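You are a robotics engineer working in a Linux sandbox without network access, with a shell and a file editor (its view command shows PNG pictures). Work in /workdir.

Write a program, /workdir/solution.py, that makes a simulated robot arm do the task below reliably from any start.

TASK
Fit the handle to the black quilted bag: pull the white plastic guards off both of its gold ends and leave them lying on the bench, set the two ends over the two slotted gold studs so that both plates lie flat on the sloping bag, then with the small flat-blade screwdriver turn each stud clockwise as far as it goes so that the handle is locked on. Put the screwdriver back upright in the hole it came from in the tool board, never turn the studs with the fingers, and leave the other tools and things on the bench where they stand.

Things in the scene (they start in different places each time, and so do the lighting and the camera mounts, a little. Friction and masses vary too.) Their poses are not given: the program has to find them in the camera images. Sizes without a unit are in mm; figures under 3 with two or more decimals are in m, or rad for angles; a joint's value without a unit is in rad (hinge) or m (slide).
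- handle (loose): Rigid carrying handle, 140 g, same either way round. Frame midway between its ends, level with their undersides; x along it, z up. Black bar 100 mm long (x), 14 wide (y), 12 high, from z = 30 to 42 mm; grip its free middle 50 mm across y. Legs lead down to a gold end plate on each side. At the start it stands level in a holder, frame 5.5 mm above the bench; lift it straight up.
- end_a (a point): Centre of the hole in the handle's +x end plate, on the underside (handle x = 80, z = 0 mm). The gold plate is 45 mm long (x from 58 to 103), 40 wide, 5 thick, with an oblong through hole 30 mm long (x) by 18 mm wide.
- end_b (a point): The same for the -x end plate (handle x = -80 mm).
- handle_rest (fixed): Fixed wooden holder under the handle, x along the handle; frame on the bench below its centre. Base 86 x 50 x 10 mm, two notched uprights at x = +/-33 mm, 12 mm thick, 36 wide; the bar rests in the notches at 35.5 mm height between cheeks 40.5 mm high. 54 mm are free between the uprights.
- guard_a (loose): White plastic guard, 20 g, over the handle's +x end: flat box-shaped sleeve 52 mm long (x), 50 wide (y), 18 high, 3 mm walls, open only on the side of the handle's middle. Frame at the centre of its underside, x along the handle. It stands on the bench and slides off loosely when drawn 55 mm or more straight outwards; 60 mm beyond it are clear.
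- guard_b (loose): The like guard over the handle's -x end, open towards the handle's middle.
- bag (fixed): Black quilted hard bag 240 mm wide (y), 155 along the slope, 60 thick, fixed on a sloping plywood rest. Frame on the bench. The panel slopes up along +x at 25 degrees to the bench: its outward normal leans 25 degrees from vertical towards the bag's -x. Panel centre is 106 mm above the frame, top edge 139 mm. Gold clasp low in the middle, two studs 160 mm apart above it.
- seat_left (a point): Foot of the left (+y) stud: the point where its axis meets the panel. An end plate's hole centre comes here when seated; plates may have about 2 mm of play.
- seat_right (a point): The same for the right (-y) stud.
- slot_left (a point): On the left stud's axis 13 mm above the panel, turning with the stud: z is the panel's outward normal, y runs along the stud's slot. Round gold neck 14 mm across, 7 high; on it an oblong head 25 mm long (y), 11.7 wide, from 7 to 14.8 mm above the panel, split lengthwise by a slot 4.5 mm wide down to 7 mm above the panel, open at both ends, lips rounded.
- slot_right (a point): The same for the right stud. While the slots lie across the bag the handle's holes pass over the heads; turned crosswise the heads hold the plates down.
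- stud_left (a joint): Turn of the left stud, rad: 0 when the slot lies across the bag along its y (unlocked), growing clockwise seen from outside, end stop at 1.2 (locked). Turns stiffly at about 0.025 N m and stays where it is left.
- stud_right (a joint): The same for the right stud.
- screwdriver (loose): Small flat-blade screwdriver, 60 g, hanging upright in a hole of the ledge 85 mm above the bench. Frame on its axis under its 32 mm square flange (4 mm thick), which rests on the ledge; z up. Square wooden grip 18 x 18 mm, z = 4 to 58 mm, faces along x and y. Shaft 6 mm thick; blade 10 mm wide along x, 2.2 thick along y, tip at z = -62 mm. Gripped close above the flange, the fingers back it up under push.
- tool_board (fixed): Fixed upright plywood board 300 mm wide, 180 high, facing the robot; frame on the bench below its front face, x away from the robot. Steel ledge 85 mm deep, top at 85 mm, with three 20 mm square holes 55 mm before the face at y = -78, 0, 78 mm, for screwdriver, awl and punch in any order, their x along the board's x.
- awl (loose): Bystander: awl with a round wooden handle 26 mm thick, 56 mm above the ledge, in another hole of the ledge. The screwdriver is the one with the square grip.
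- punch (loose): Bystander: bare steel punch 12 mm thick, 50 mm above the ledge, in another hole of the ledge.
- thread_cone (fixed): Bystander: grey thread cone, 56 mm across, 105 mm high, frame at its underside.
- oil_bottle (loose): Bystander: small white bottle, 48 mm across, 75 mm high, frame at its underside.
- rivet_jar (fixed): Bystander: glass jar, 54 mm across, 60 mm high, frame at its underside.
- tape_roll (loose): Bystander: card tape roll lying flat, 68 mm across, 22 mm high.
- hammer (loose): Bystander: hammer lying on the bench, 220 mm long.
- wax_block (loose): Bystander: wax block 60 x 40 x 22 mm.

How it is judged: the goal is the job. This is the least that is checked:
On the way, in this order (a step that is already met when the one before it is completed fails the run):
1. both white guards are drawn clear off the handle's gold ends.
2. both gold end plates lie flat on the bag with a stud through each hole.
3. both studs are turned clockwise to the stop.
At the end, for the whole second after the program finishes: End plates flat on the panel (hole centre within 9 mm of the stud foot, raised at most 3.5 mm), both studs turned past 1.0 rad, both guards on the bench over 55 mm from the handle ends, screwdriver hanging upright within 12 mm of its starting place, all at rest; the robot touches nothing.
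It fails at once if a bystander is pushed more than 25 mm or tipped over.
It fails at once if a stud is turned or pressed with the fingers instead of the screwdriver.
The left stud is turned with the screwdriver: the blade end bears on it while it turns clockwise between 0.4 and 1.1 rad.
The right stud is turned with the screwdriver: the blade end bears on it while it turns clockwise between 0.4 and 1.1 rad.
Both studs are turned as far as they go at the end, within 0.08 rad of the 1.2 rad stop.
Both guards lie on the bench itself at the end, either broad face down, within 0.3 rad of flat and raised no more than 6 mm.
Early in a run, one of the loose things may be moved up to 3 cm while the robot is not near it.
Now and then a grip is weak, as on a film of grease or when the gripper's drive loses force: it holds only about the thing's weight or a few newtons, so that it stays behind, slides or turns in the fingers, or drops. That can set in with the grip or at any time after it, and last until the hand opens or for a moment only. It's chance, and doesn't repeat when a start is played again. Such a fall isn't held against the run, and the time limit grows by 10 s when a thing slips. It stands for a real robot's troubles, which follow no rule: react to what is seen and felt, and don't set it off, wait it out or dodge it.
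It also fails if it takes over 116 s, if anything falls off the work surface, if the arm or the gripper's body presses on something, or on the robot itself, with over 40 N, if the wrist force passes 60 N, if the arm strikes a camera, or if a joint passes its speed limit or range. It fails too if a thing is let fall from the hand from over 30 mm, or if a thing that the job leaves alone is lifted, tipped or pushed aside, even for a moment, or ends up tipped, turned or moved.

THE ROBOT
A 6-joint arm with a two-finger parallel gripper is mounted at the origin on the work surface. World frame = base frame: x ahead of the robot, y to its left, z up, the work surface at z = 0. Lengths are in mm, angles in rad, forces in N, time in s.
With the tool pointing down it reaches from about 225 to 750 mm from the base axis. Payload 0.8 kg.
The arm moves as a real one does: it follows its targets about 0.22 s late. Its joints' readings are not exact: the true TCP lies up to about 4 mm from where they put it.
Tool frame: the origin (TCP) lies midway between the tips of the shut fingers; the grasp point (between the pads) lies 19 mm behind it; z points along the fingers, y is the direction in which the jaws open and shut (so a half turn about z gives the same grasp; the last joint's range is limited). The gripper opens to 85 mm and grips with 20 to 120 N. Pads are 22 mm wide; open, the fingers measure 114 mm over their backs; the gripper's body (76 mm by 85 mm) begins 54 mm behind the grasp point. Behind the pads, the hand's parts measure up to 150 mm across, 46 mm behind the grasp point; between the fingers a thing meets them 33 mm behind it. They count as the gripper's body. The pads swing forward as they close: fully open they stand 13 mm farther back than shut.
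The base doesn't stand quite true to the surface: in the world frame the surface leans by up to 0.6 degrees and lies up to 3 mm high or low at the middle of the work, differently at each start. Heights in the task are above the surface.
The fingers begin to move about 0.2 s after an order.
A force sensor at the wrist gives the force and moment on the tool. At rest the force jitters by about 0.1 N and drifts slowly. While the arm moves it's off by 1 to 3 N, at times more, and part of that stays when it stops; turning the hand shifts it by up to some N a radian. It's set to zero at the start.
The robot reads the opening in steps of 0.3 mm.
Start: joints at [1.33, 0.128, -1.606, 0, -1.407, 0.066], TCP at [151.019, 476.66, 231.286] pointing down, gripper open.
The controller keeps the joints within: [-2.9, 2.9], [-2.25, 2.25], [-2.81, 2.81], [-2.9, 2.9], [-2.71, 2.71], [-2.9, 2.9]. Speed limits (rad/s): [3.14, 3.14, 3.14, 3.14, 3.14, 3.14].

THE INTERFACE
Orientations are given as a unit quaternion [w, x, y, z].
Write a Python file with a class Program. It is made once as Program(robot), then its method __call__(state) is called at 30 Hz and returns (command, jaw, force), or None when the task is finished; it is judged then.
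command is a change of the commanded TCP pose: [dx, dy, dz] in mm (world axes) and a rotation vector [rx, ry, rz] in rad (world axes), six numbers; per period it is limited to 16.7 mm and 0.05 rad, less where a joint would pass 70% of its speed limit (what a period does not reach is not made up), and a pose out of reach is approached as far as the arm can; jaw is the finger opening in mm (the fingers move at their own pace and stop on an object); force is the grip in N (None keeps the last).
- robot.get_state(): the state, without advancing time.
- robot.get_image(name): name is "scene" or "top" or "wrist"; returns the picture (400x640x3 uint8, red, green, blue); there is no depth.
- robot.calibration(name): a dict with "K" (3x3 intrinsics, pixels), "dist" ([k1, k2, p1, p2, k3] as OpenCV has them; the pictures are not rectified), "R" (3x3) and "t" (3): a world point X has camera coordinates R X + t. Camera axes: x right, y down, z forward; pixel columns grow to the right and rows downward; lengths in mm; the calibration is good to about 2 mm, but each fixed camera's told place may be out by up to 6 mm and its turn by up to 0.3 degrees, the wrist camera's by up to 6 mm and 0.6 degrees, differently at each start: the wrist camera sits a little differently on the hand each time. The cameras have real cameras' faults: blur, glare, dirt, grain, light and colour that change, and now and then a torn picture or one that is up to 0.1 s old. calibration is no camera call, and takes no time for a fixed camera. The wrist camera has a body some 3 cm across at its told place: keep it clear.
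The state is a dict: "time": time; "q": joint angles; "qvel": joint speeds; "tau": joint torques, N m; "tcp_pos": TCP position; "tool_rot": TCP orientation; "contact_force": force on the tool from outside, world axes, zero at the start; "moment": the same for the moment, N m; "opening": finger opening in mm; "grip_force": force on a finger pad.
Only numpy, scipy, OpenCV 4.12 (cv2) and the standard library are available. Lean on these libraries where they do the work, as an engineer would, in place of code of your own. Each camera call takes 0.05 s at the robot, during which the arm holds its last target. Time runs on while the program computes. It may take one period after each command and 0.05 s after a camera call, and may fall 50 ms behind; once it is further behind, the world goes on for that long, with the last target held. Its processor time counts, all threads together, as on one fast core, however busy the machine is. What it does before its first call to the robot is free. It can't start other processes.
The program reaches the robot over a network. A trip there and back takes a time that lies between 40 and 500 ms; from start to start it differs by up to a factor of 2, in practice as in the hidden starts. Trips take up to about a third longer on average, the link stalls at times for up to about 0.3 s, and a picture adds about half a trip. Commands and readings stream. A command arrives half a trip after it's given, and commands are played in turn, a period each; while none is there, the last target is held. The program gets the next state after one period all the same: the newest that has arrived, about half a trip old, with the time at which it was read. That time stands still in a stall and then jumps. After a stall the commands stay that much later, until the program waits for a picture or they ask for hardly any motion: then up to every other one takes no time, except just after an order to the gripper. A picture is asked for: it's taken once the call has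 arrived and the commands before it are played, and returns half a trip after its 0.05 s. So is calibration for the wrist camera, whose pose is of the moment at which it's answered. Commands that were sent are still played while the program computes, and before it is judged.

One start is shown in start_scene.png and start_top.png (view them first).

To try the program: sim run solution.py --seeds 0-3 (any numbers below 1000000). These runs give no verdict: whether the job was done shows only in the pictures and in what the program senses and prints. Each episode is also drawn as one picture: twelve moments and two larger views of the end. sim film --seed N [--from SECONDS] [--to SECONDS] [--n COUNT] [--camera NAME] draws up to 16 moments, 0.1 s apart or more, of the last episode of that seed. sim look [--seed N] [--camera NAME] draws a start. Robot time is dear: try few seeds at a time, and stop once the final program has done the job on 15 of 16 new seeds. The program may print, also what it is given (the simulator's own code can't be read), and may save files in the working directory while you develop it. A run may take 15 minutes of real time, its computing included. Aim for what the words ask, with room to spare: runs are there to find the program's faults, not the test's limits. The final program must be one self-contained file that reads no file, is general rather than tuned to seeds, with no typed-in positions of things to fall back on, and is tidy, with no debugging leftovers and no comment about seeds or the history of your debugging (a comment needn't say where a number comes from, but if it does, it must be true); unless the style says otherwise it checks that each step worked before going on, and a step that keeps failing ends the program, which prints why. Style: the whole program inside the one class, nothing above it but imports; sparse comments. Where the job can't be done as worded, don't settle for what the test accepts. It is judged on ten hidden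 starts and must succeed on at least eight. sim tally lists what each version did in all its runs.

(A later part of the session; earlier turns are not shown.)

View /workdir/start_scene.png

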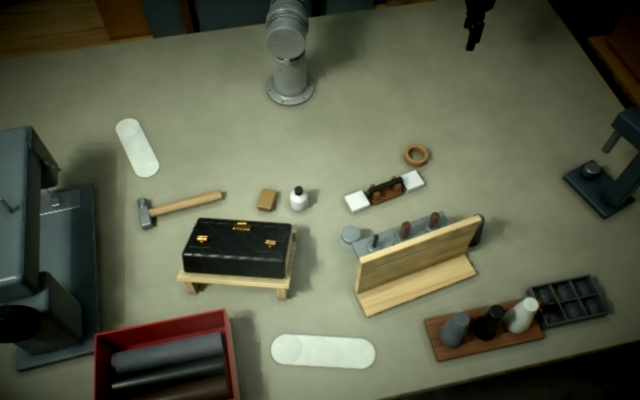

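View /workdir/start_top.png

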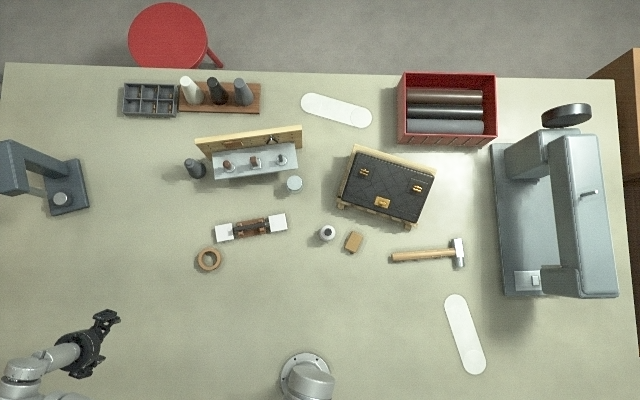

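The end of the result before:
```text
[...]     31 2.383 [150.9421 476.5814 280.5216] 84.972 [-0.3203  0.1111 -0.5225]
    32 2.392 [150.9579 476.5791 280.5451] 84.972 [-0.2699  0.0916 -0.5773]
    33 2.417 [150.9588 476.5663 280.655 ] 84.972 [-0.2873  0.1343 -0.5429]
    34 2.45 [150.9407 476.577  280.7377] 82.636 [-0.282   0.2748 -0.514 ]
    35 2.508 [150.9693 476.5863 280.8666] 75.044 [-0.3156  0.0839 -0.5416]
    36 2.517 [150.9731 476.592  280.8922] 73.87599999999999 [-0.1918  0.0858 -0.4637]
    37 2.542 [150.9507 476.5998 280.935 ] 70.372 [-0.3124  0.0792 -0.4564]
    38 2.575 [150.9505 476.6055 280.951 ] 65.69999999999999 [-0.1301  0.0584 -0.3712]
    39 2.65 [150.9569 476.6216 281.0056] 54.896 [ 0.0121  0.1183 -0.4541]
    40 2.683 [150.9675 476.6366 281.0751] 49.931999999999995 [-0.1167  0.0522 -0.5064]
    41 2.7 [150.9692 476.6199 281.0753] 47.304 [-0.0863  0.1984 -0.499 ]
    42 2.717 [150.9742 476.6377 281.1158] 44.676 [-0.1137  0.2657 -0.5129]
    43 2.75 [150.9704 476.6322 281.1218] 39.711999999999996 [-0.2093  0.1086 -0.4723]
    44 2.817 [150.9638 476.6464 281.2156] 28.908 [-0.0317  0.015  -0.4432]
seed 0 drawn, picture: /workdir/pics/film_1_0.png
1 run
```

```bash
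cd /workdir; ls -la dev/d; for s in $(seq 6 29); do sim look --seed $s --camera top; done >/dev/null; ls pics; python3 -c "
import cv2,numpy as np
im=[cv2.imread(f'pics/look_{i}.png')[110:310,150:490] for i in list(range(9,33))]
cv2.imwrite('m.png',cv2.resize(np.vstack([np.hstack(im[i:i+4]) for i in range(0,24,4)]),None,fx=1.4,fy=1.4,interpolation=cv2.INTER_CUBIC))"
```

View /workdir/m.png

```text
total 2260
drwxr-xr-x 2 agent agent    4096 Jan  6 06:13 .
drwxr-xr-x 3 agent agent    4096 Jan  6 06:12 ..
-rw-r--r-- 1 agent agent 2305373 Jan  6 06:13 p0_215985556.pkl
film_1_0.png
look_1.png
look_10.png
look_11.png
look_12.png
look_13.png
look_14.png
look_15.png
look_16.png
look_17.png
look_18.png
look_19.png
look_2.png
look_20.png
look_21.png
look_22.png
look_23.png
look_24.png
look_25.png
look_26.png
look_27.png
look_28.png
look_29.png
look_3.png
look_30.png
look_31.png
look_32.png
look_4.png
look_5.png
look_6.png
look_7.png
look_8.png
look_9.png
```

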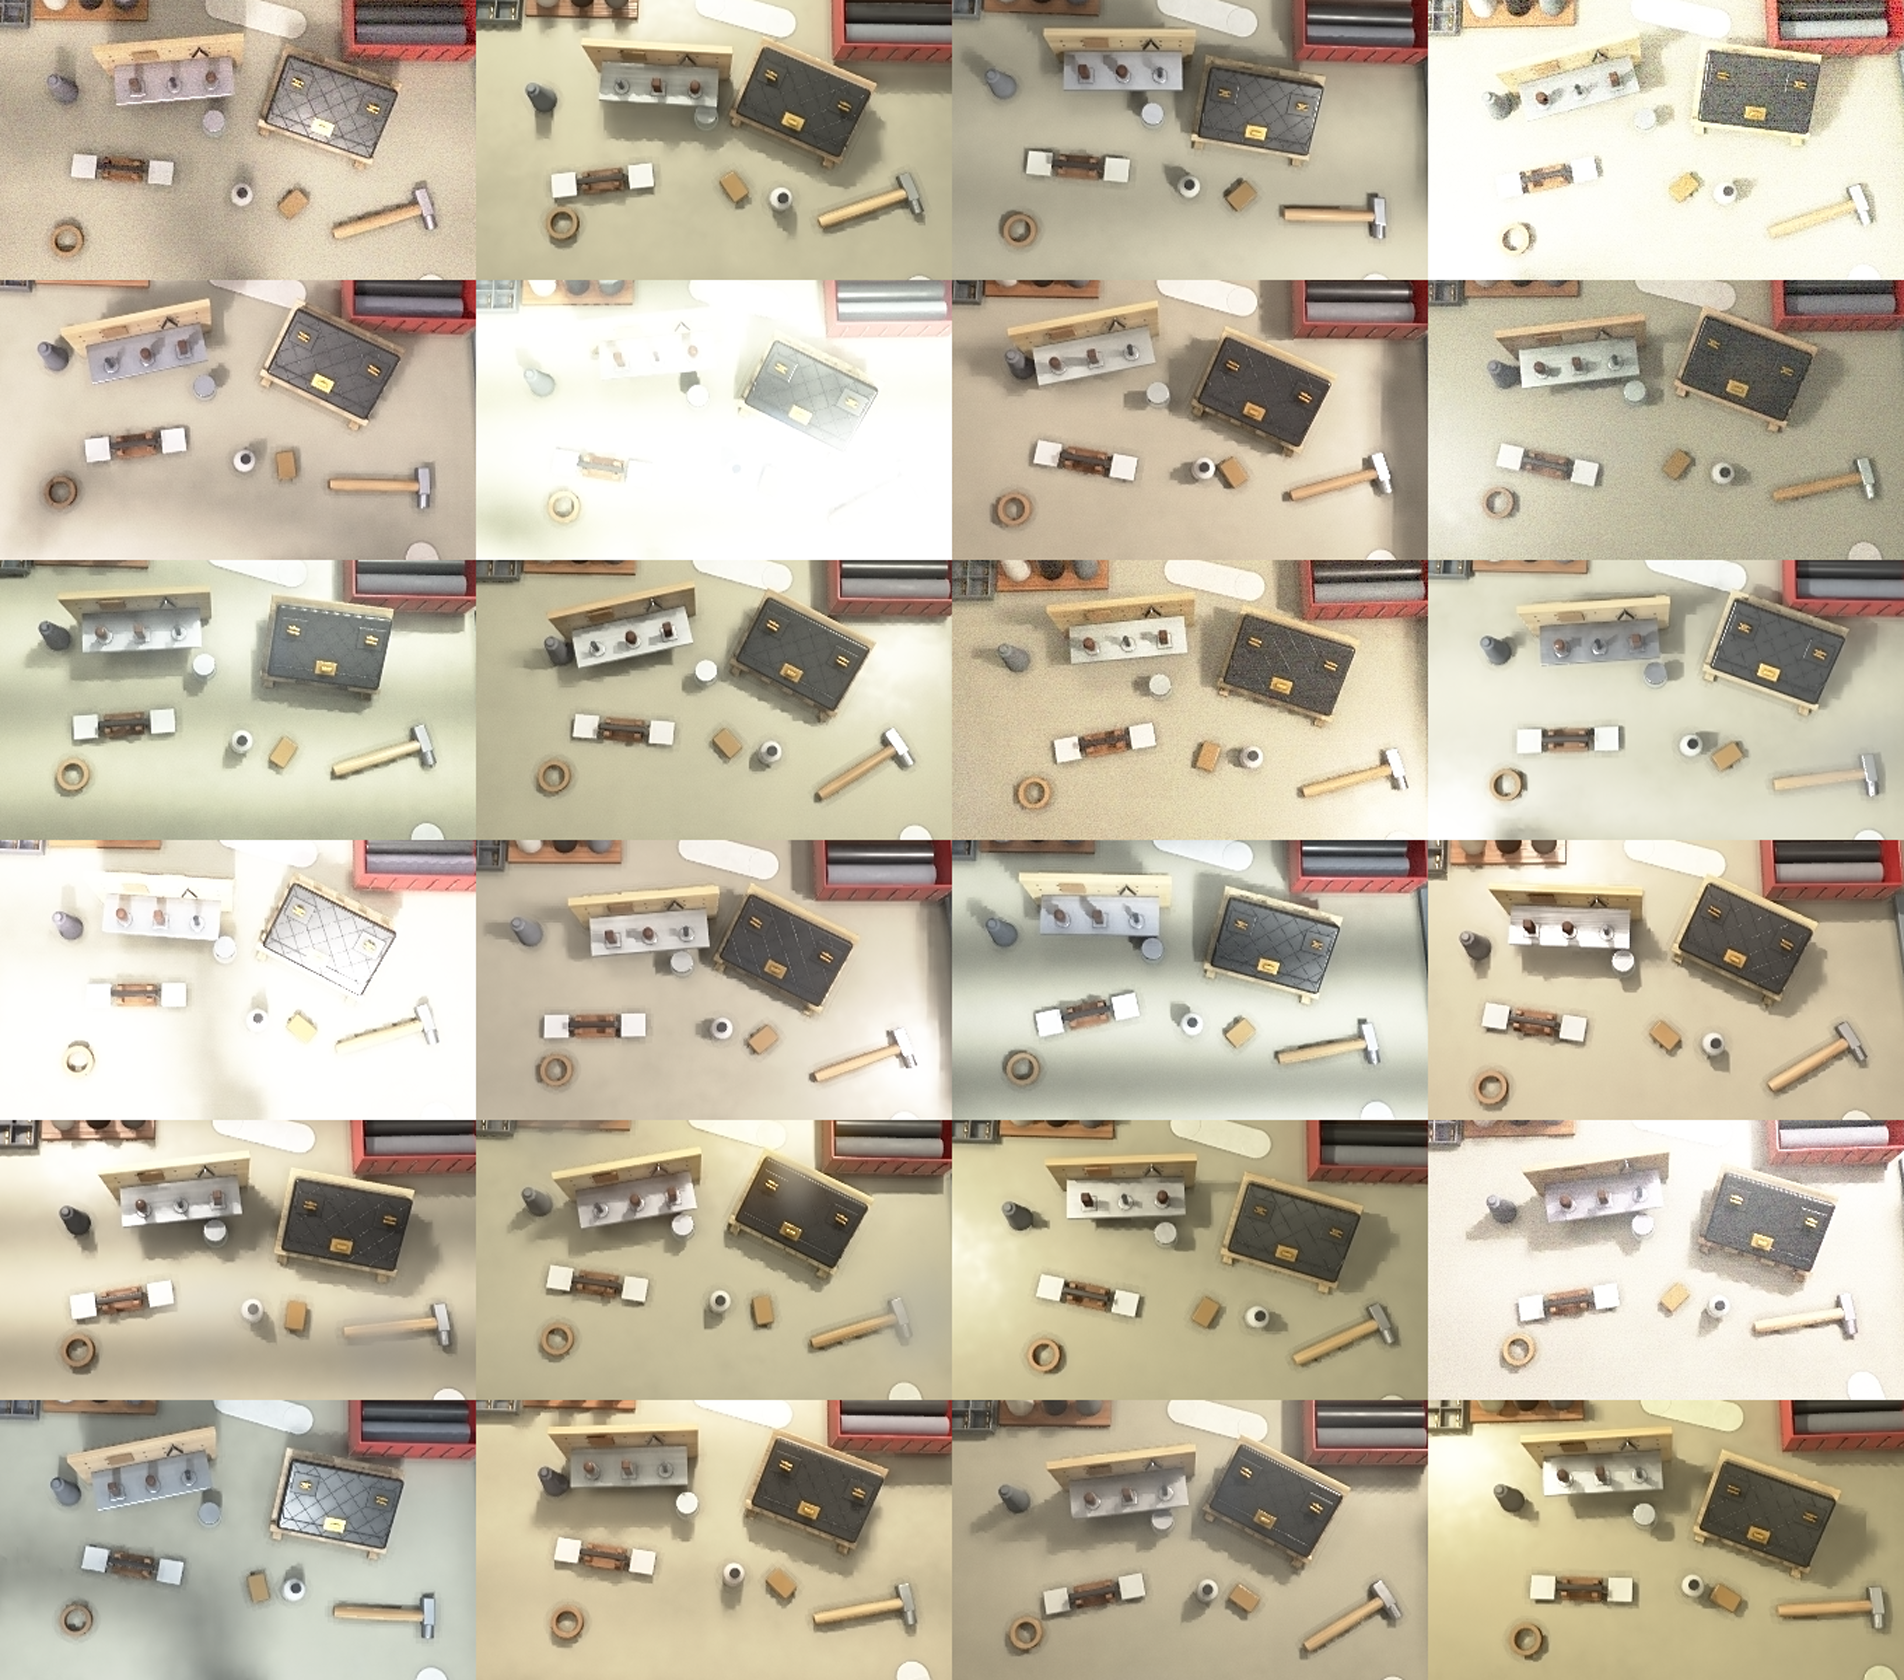

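```bash
cd /workdir; cat > dev/base.py <<'E'
import numpy as np, cv2, pickle, time, os
from scipy.spatial.transform import Rotation as Rot
np.set_printoptions(precision=3,suppress=True,linewidth=150)
class Base:
    def __init__(s,robot):
        s.r=robot; s.g=s.run(); s.jaw=85; s.f=40; s.log=[]; s.shots=[]
    def __call__(s,st):
        s.st=st; s.log.append(st)
        if len(s.log)==1: s.p=np.array(st['tcp_pos']); s.R=Rot.from_quat(st['tool_rot'],scalar_first=True).as_matrix()
        c=next(s.g,None)
        return None if c is None else (c,s.jaw,s.f)
    def wait(s,t):
        for i in range(int(t*30)): yield [0]*6
    def move(s,p,R=None,v=300,w=1.2):
        R=s.R if R is None else R
        d=np.array(p)-s.p; rv=Rot.from_matrix(R@s.R.T).as_rotvec()
        n=int(30*max(1.5*np.linalg.norm(d)/v,1.5*np.linalg.norm(rv)/w,0.3))
        u=np.linspace(0,1,n+1);u=np.diff(u*u*(3-2*u))
        for k in u: yield list(d*k)+list(rv*k)
        s.p=np.array(p,float);s.R=R
    def shot(s,n='wrist',tag=''):
        yield from s.wait(0.5)
        im=s.r.get_image(n); st=s.r.get_state(); c=s.r.calibration(n)
        s.shots.append(dict(n=n,im=im,st=st,c=c,tag=tag))
        print(tag,st['time'],st['tcp_pos']-s.p,st['q'],st['opening'])
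    def down(s,a): return Rot.from_euler('z',a).as_matrix()@np.diag([1.,-1,-1])
    def save(s,name): pickle.dump((s.shots,s.log),open('dev/d/%s.pkl'%name,'wb'))
E
python3 - <<'E'
import pickle,numpy as np,glob
D=pickle.load(open(glob.glob('dev/d/p0*')[0],'rb'));c,im=D['top']
import cv2;cv2.imwrite('m.png',cv2.resize(im[110:310,150:490,::-1],None,fx=4,fy=4,interpolation=cv2.INTER_CUBIC))
def bp(u,v,z):
    o=-c['R'].T@c['t'];d=c['R'].T@np.linalg.inv(c['K'])@[u,v,1];return o+d*(z-o[2])/d[2]
for a in [(203,235,18),(259,229,18),(367,159,125),(417,185,125),(380,195,90),(246,177,130),(272,173,120),(299,170,120),(213,151,180),(321,136,180)]: print(a,bp(*a).round())
E
```

View /workdir/m.png

```text
(203, 235, 18) [462. 314.  18.]
(259, 229, 18) [479. 144.  18.]
(367, 159, 125) [ 664. -176.  125.]
(417, 185, 125) [ 587. -315.  125.]
(380, 195, 90) [ 566. -215.   90.]
(246, 177, 130) [613. 168. 130.]
(272, 173, 120) [627.  96. 120.]
(299, 170, 120) [635.  19. 120.]
(213, 151, 180) [674. 252. 180.]
(321, 136, 180) [714. -44. 180.]
```

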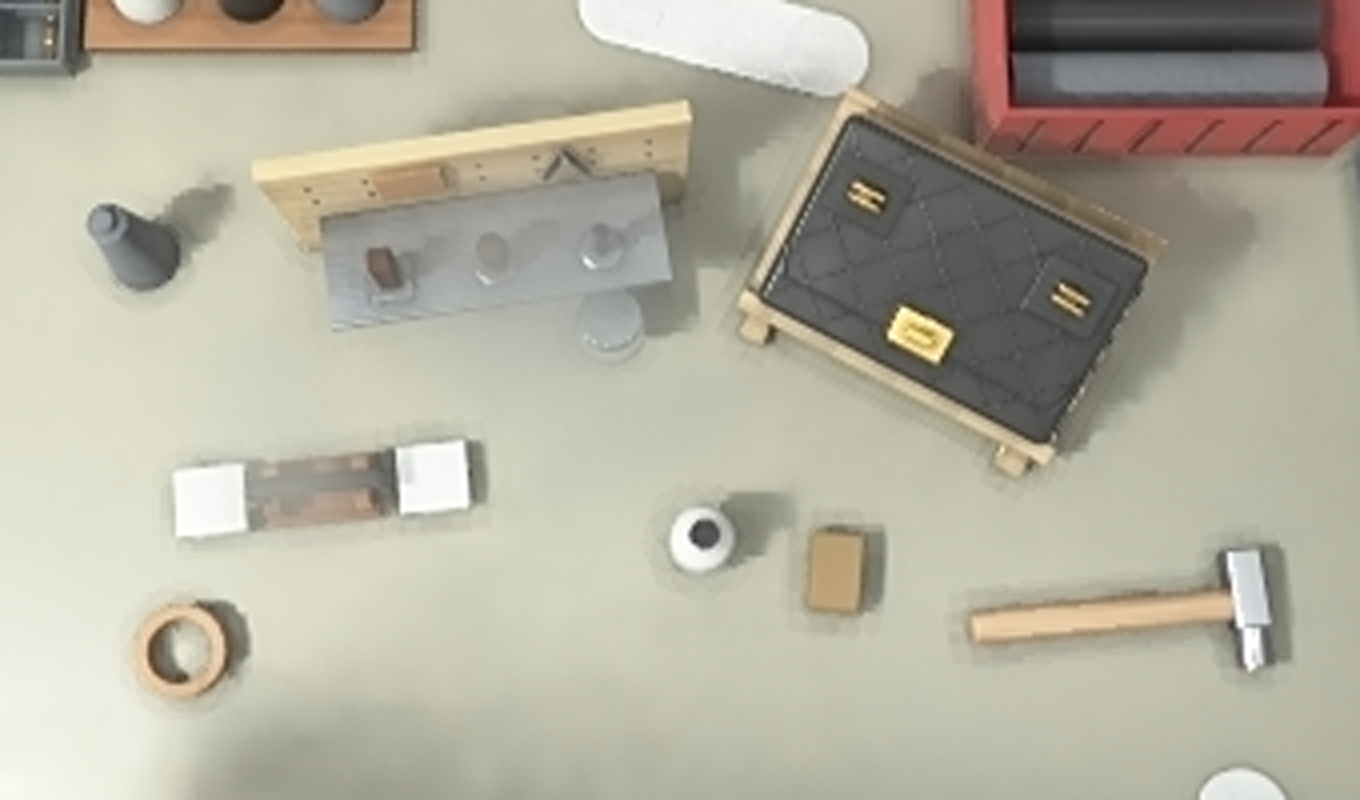

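```bash
cd /workdir; cat dev/base.py > dev/p1.py; cat >> dev/p1.py <<'E'
class Program(Base):
    def run(s):
        yield from s.shot('top'); yield from s.shot('scene')
        H=np.array([470,229,0.]); a=np.arctan2(170,-17)
        yield from s.move(H+[0,0,150],s.down(a)); yield from s.shot(tag='h1')
        yield from s.move(H+[0,0,90],s.down(a)); yield from s.shot(tag='h2')
        yield from s.move(H+[-20,0,150],s.down(a-np.pi/2)); yield from s.shot(tag='h3')
        yield from s.move(H+[-20,0,250]); 
        B=np.array([625,95,0.]); a=np.arctan2(22,149)
        yield from s.move(B+[-70,0,230],s.down(a)); yield from s.shot(tag='b1')
        yield from s.move([613-50,168,190],s.down(a)); yield from s.shot(tag='b2')
        yield from s.move([613,168,190],s.down(a)); yield from s.shot(tag='b3')
        yield from s.move([560,100,280]); 
        G=np.array([625,-245,118.]); a=np.arctan2(-77,139)
        Rb=Rot.from_euler('ZY',[a,-np.radians(25)]).as_matrix()
        s.jaw=14
        for k,(yaw,off) in enumerate([(0,[-20,0,110]),(np.pi/2,[0,0,110]),(np.pi/2,[0,0,45]),(np.pi/2,[0,80,100]),(0,[0,80,100]),(-np.pi/2,[0,0,60]),(-np.pi/2,[0,0,140])]):
            yield from s.move(G+Rb@off,Rb@s.down(yaw)); yield from s.shot(tag='g%d'%k)
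        s.jaw=0; yield from s.wait(.5); yield from s.shot(tag='shut')
        s.save('p1')
E
sim run dev/p1.py --seeds 0; cat > dev/mont.py <<'E'
import sys,pickle,cv2,numpy as np
sh,log=pickle.load(open(sys.argv[1],'rb'))
im=[cv2.putText(np.ascontiguousarray(x['im'][...,::-1]),x['tag'],(5,20),0,.7,(0,0,255),2) for x in sh if x['n']=='wrist']
while len(im)%3: im.append(im[0]*0)
cv2.imwrite('m.png',np.vstack([np.hstack(im[i:i+3]) for i in range(0,len(im),3)]))
E
python3 dev/mont.py dev/d/p1.pkl
```

View /workdir/m.png

```text
seed 0: ran (35.68 s)
  peaks (forces smoothed over 0.04 s; joint_speed as a share of its limit): {'wrist_N': 1.31, 'joint_speed': 0.38}
  printed:
     0.7917 [-0.016 -0.002  0.001] [ 1.33   0.128 -1.606  0.    -1.407  0.066] 84.972
     1.775 [-0.005 -0.006  0.001] [ 1.33   0.128 -1.606  0.    -1.407  0.066] 84.972
    h1 4.6917 [-0.222  0.307  0.129] [ 0.517  0.243 -1.657  0.    -1.241 -1.154] 84.972
    h2 6.1333 [0.278 0.074 0.523] [ 0.516  0.306 -1.719 -0.    -1.115 -1.154] 84.972
    h3 9.2167 [ 0.018 -0.075 -0.099] [ 0.536  0.197 -1.712 -0.    -1.233  0.436] 84.972
    b1 11.7417 [-0.285  0.634  0.187] [ 0.229  0.3   -1.408  0.    -1.434  0.082] 84.972
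    b2 13.2667 [ 0.189 -0.668  0.382] [ 0.345  0.386 -1.386 -0.    -1.369  0.199] 84.972
    b3 14.7083 [-0.255  0.251  0.296] [ 0.32   0.521 -1.204  0.    -1.416  0.173] 84.972
    g0 18.05 [0.166 0.365 0.139] [-0.253  0.108 -1.755 -0.14  -0.86   0.322] 14.016
    g1 21.1167 [ 0.007 -0.032 -0.064] [-0.262  0.149 -1.689 -0.133 -0.882 -1.264] 14.016
    g2 22.6667 [0.131 0.046 0.441] [-0.275  0.27  -1.683 -0.14  -0.767 -1.26 ] 14.016
    g3 24.375 [-0.144 -0.526 -0.264] [-0.118  0.22  -1.635 -0.208 -0.889 -1.083] 14.016
    g4 27.525 [ 0.033 -0.034  0.092] [-0.117  0.22  -1.635 -0.208 -0.89   0.488] 14.016
    g5 30.7167 [0.126 0.112 0.158] [-0.272  0.241 -1.686 -0.138 -0.793  1.88 ] 14.016
    g6 32.3667 [-0.002 -0.069 -0.36 ] [-0.256  0.099 -1.683 -0.13  -0.939  1.875] 14.016
    shut 34.0083 [0.037 0.003 0.006] [-0.256  0.099 -1.683 -0.13  -0.939  1.875] 0.0
seed 0 drawn, picture: /workdir/pics/film_2_0.png
1 run
```

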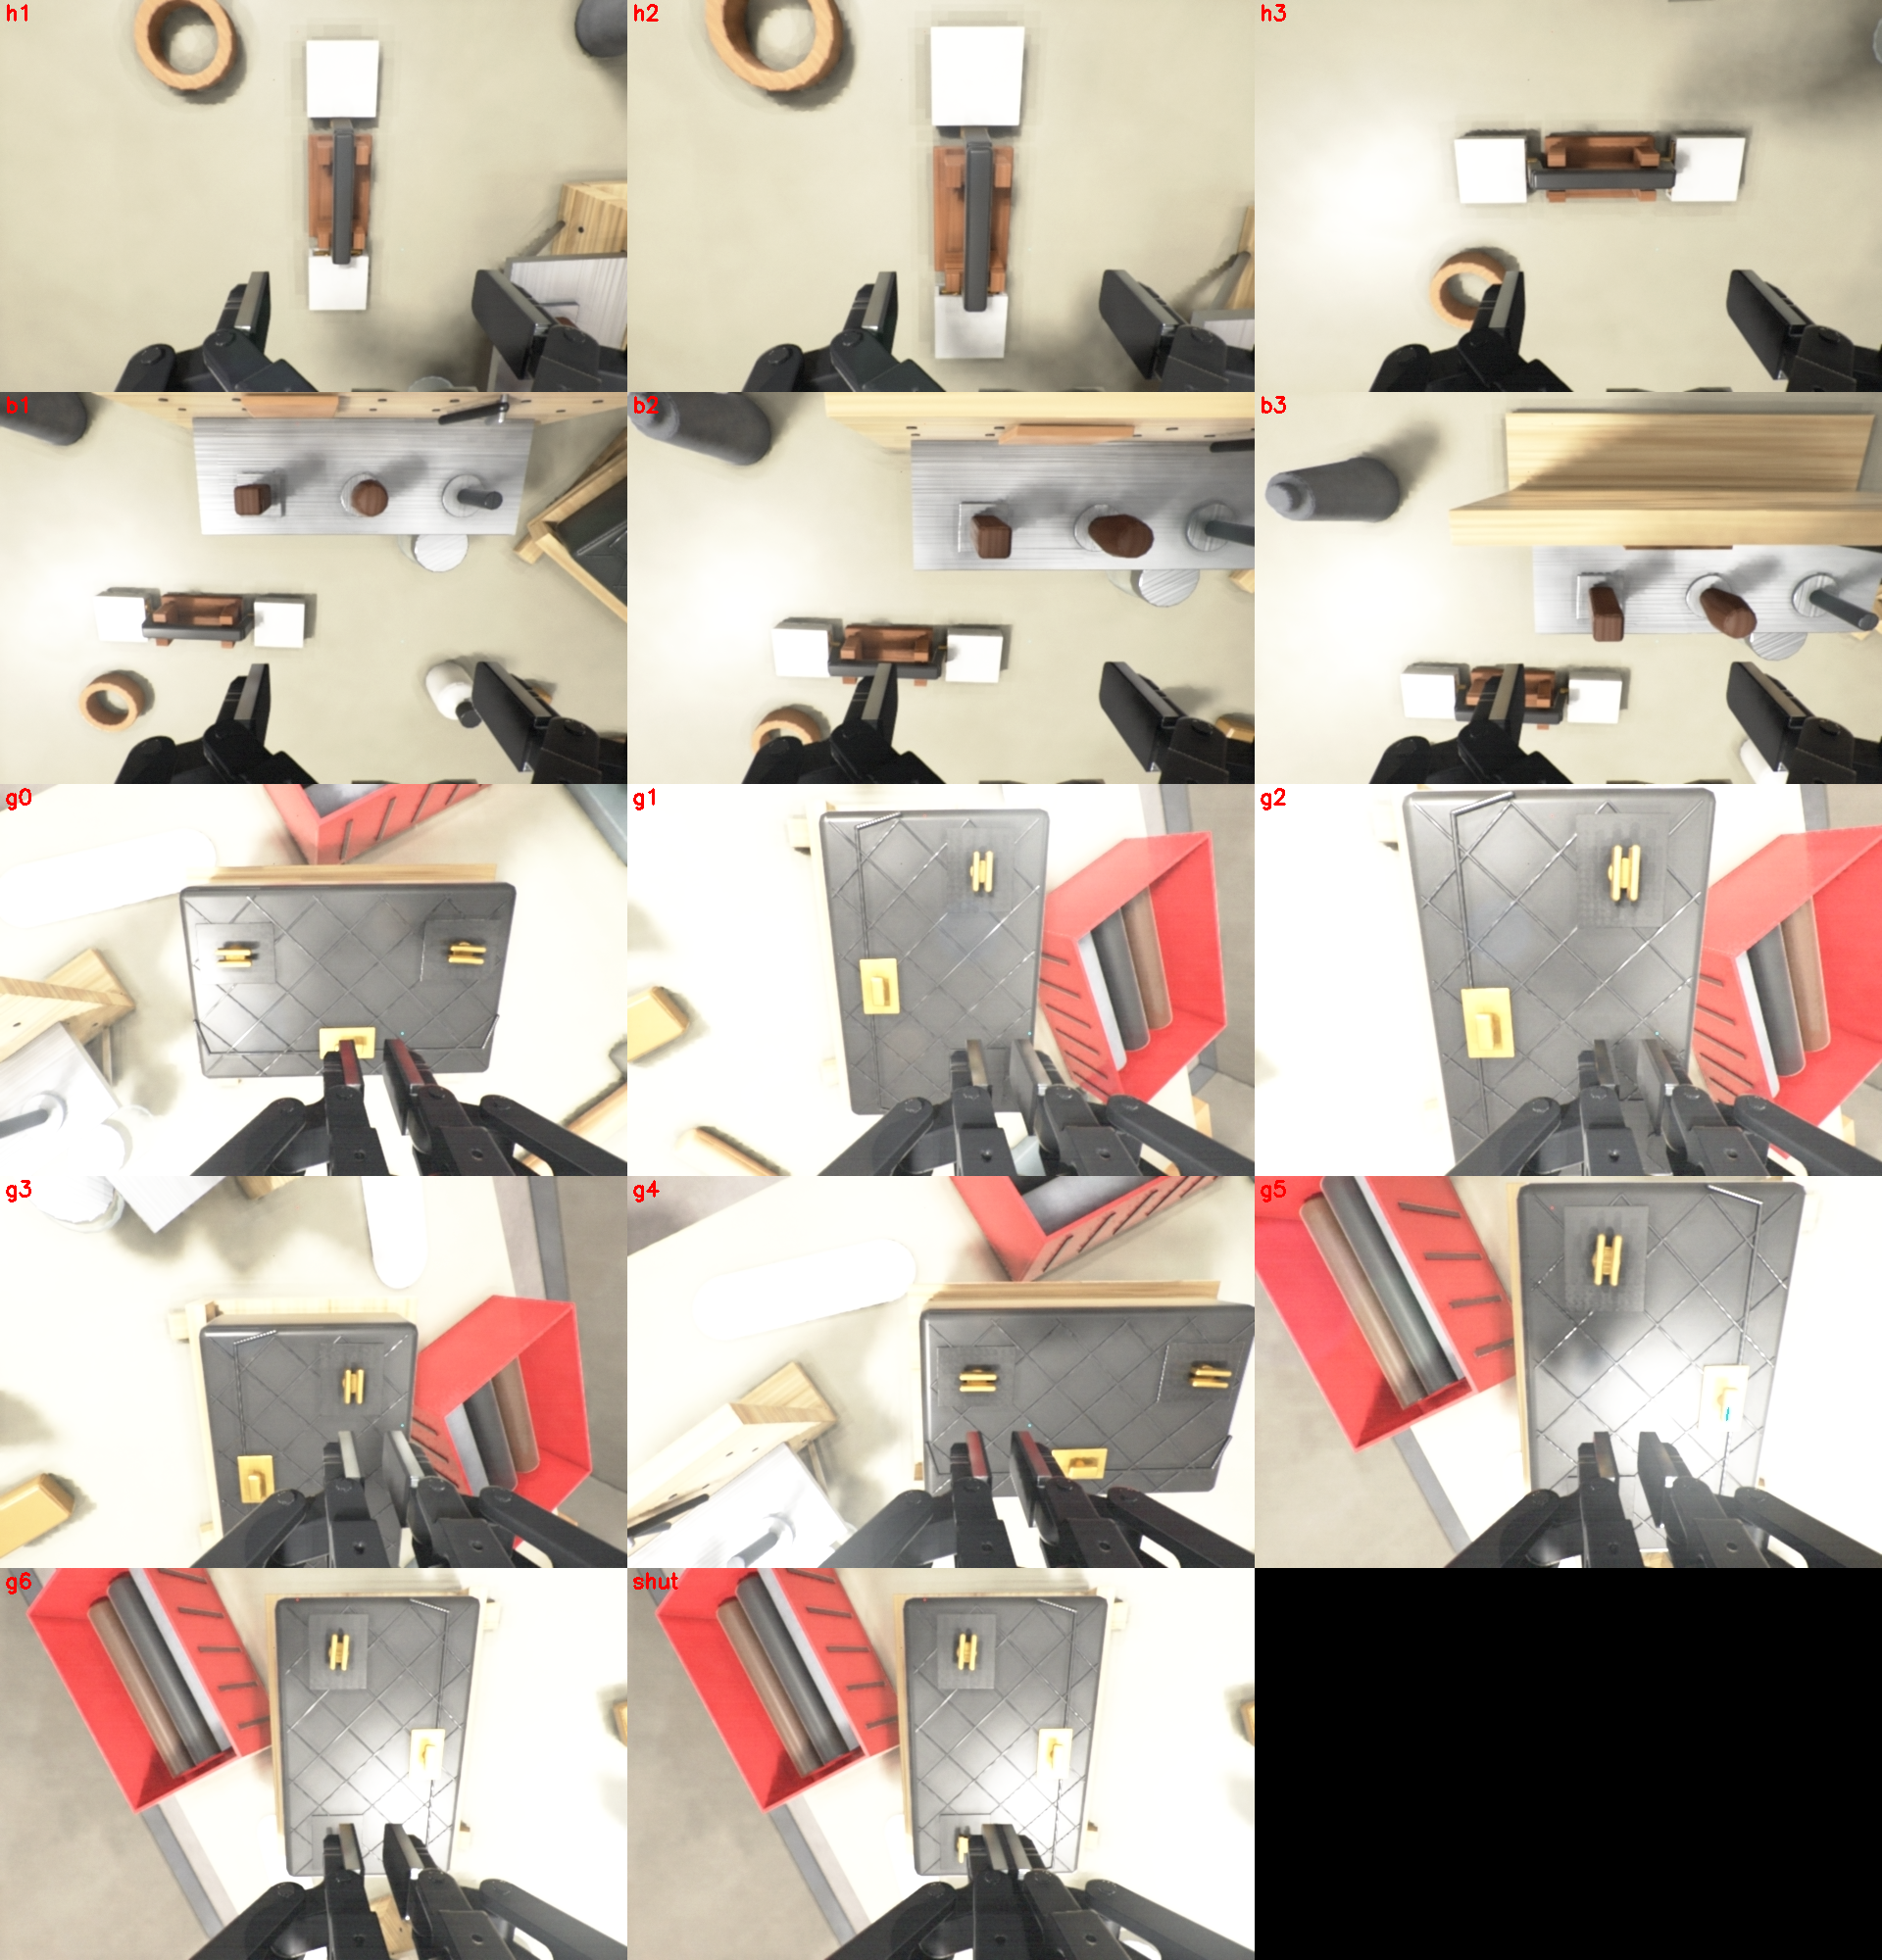

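```bash
cd /workdir; python3 - <<'E'
import pickle,cv2,numpy as np
from scipy.spatial.transform import Rotation as Rot
from scipy.optimize import least_squares
np.set_printoptions(precision=4,suppress=True,linewidth=150)
sh,log=pickle.load(open('dev/d/p1.pkl','rb'))
S={x['tag']:x for x in sh}
def cr(t,x,y,w,k): return cv2.resize(S[t]['im'][y-w:y+w,x-w:x+w,::-1],(600,600),interpolation=cv2.INTER_CUBIC)
cv2.imwrite('m.png',np.vstack([np.hstack([cr('g2',378,90,40,0),cr('g0',477,172,30,0),cr('b2',368,145,50,0)]),np.hstack([cr('h3',290,175,65,0),cr('h2',355,170,70,0),cr('g2',380,300,70,0)])]))
for x in sh[2:]:
    st=x['st'];c=x['c'];T=Rot.from_quat(st['tool_rot'],scalar_first=True).as_matrix()
    print(x['tag'],T.T@(-c['R'].T@c['t']-st['tcp_pos']),Rot.from_matrix(T.T@c['R'].T).as_rotvec(),st['contact_force'],st['moment'])
Q=np.array([l['q'] for l in log[::5]]);P=np.array([l['tcp_pos'] for l in log[::5]]);RR=Rot.from_quat([l['tool_rot'] for l in log[::5]],scalar_first=True)
import itertools
for sg in itertools.product([1,-1],repeat=5):
    R=Rot.from_euler('z',Q[:,:1])*Rot.from_euler('y',sg[0]*Q[:,1:2]+sg[1]*Q[:,2:3])*Rot.from_euler('z',sg[2]*Q[:,3:4])*Rot.from_euler('y',sg[3]*Q[:,4:5])*Rot.from_euler('z',sg[4]*Q[:,5:6])
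    e=R.inv()*RR; sp=(e*e.mean().inv()).magnitude().max()
    if sp<0.02:
        print(sg,sp,e.mean().as_matrix())
        R1=Rot.from_euler('z',Q[:,:1]);R2=R1*Rot.from_euler('y',sg[0]*Q[:,1:2]);R3=R2*Rot.from_euler('y',sg[1]*Q[:,2:3]);R4=R3*Rot.from_euler('z',sg[2]*Q[:,3:4])
        A=np.concatenate([R1.as_matrix(),R2.as_matrix()[:,:,[0,2]],R3.as_matrix()[:,:,[0,2]],R.as_matrix()[:,:,2:]],2).reshape(-1,8)
        x=np.linalg.lstsq(A,P.ravel())[0];print(x,np.abs(A@x-P.ravel()).max())
E
```

View /workdir/m.png

```text
h1 [  79.0718  -22.1078 -141.7283] [-0.2469 -0.2456  1.5569] [-0.7956  0.0506 -0.0946] [0.0048 0.0196 0.0032]
h2 [  79.2375  -22.3814 -141.4669] [-0.2467 -0.246   1.5564] [-0.5823  0.1901 -0.2425] [-0.      0.0202  0.0085]
h3 [  79.2769  -22.3234 -141.924 ] [-0.2468 -0.2454  1.5566] [ 0.4519 -0.9701 -0.1109] [-0.0254 -0.0071 -0.0027]
b1 [  79.4478  -21.8135 -141.6845] [-0.2469 -0.2456  1.5571] [ 0.7264 -0.6373 -0.1343] [-0.0101 -0.0266 -0.0092]
b2 [  79.2795  -22.7491 -141.5362] [-0.2471 -0.2458  1.5561] [ 0.5723 -0.782  -0.0913] [-0.0285 -0.0323 -0.0157]
b3 [  79.5091  -22.0808 -141.5749] [-0.2472 -0.2457  1.5568] [ 0.5189 -0.6664 -0.2741] [-0.03   -0.0254 -0.0062]
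g0 [  79.2906  -22.0023 -141.7148] [-0.2471 -0.2454  1.557 ] [ 0.6792 -0.9154  0.542 ] [ 0.1095  0.2223 -0.0289]
g1 [  79.2772  -22.2675 -141.888 ] [-0.2469 -0.2454  1.5563] [-0.1363  0.2059 -0.2325] [ 0.143   0.2349 -0.001 ]
g2 [  79.224   -22.334  -141.5851] [-0.2468 -0.2457  1.5565] [ 0.0305 -0.052  -0.1173] [ 0.1378  0.2535 -0.0095]
g3 [  79.6371  -22.346  -142.0807] [-0.2469 -0.2449  1.5561] [ 0.3346 -0.2476 -0.108 ] [ 0.1207  0.2308 -0.0125]
g4 [  79.2805  -22.2641 -141.828 ] [-0.2469 -0.2455  1.5567] [ 0.8101 -1.1353  0.1389] [ 0.094   0.2202 -0.0218]
g5 [  79.3991  -22.1982 -141.7408] [-0.2469 -0.2454  1.5572] [-0.6368 -1.5669  0.1734] [ 0.1009  0.2622 -0.0425]
g6 [  79.2268  -22.3546 -142.0781] [-0.2467 -0.2458  1.5564] [-0.7949 -1.6221  0.1137] [ 0.0752  0.2707 -0.0387]
shut [  79.2837  -22.2961 -141.8353] [-0.2469 -0.2454  1.5565] [-0.6799 -1.8745 -0.0157] [ 0.0805  0.2701 -0.0354]
(1, -1, 1, -1, 1) 1.0739054035971298e-15 [[-1.     -0.0002  0.    ]
 [ 0.0002 -1.     -0.    ]
 [ 0.     -0.      1.    ]]
[  0.5797 -32.0995 254.013    6.4838 369.3315   1.9826 450.3254 310.0102] 4.83818924524121
```

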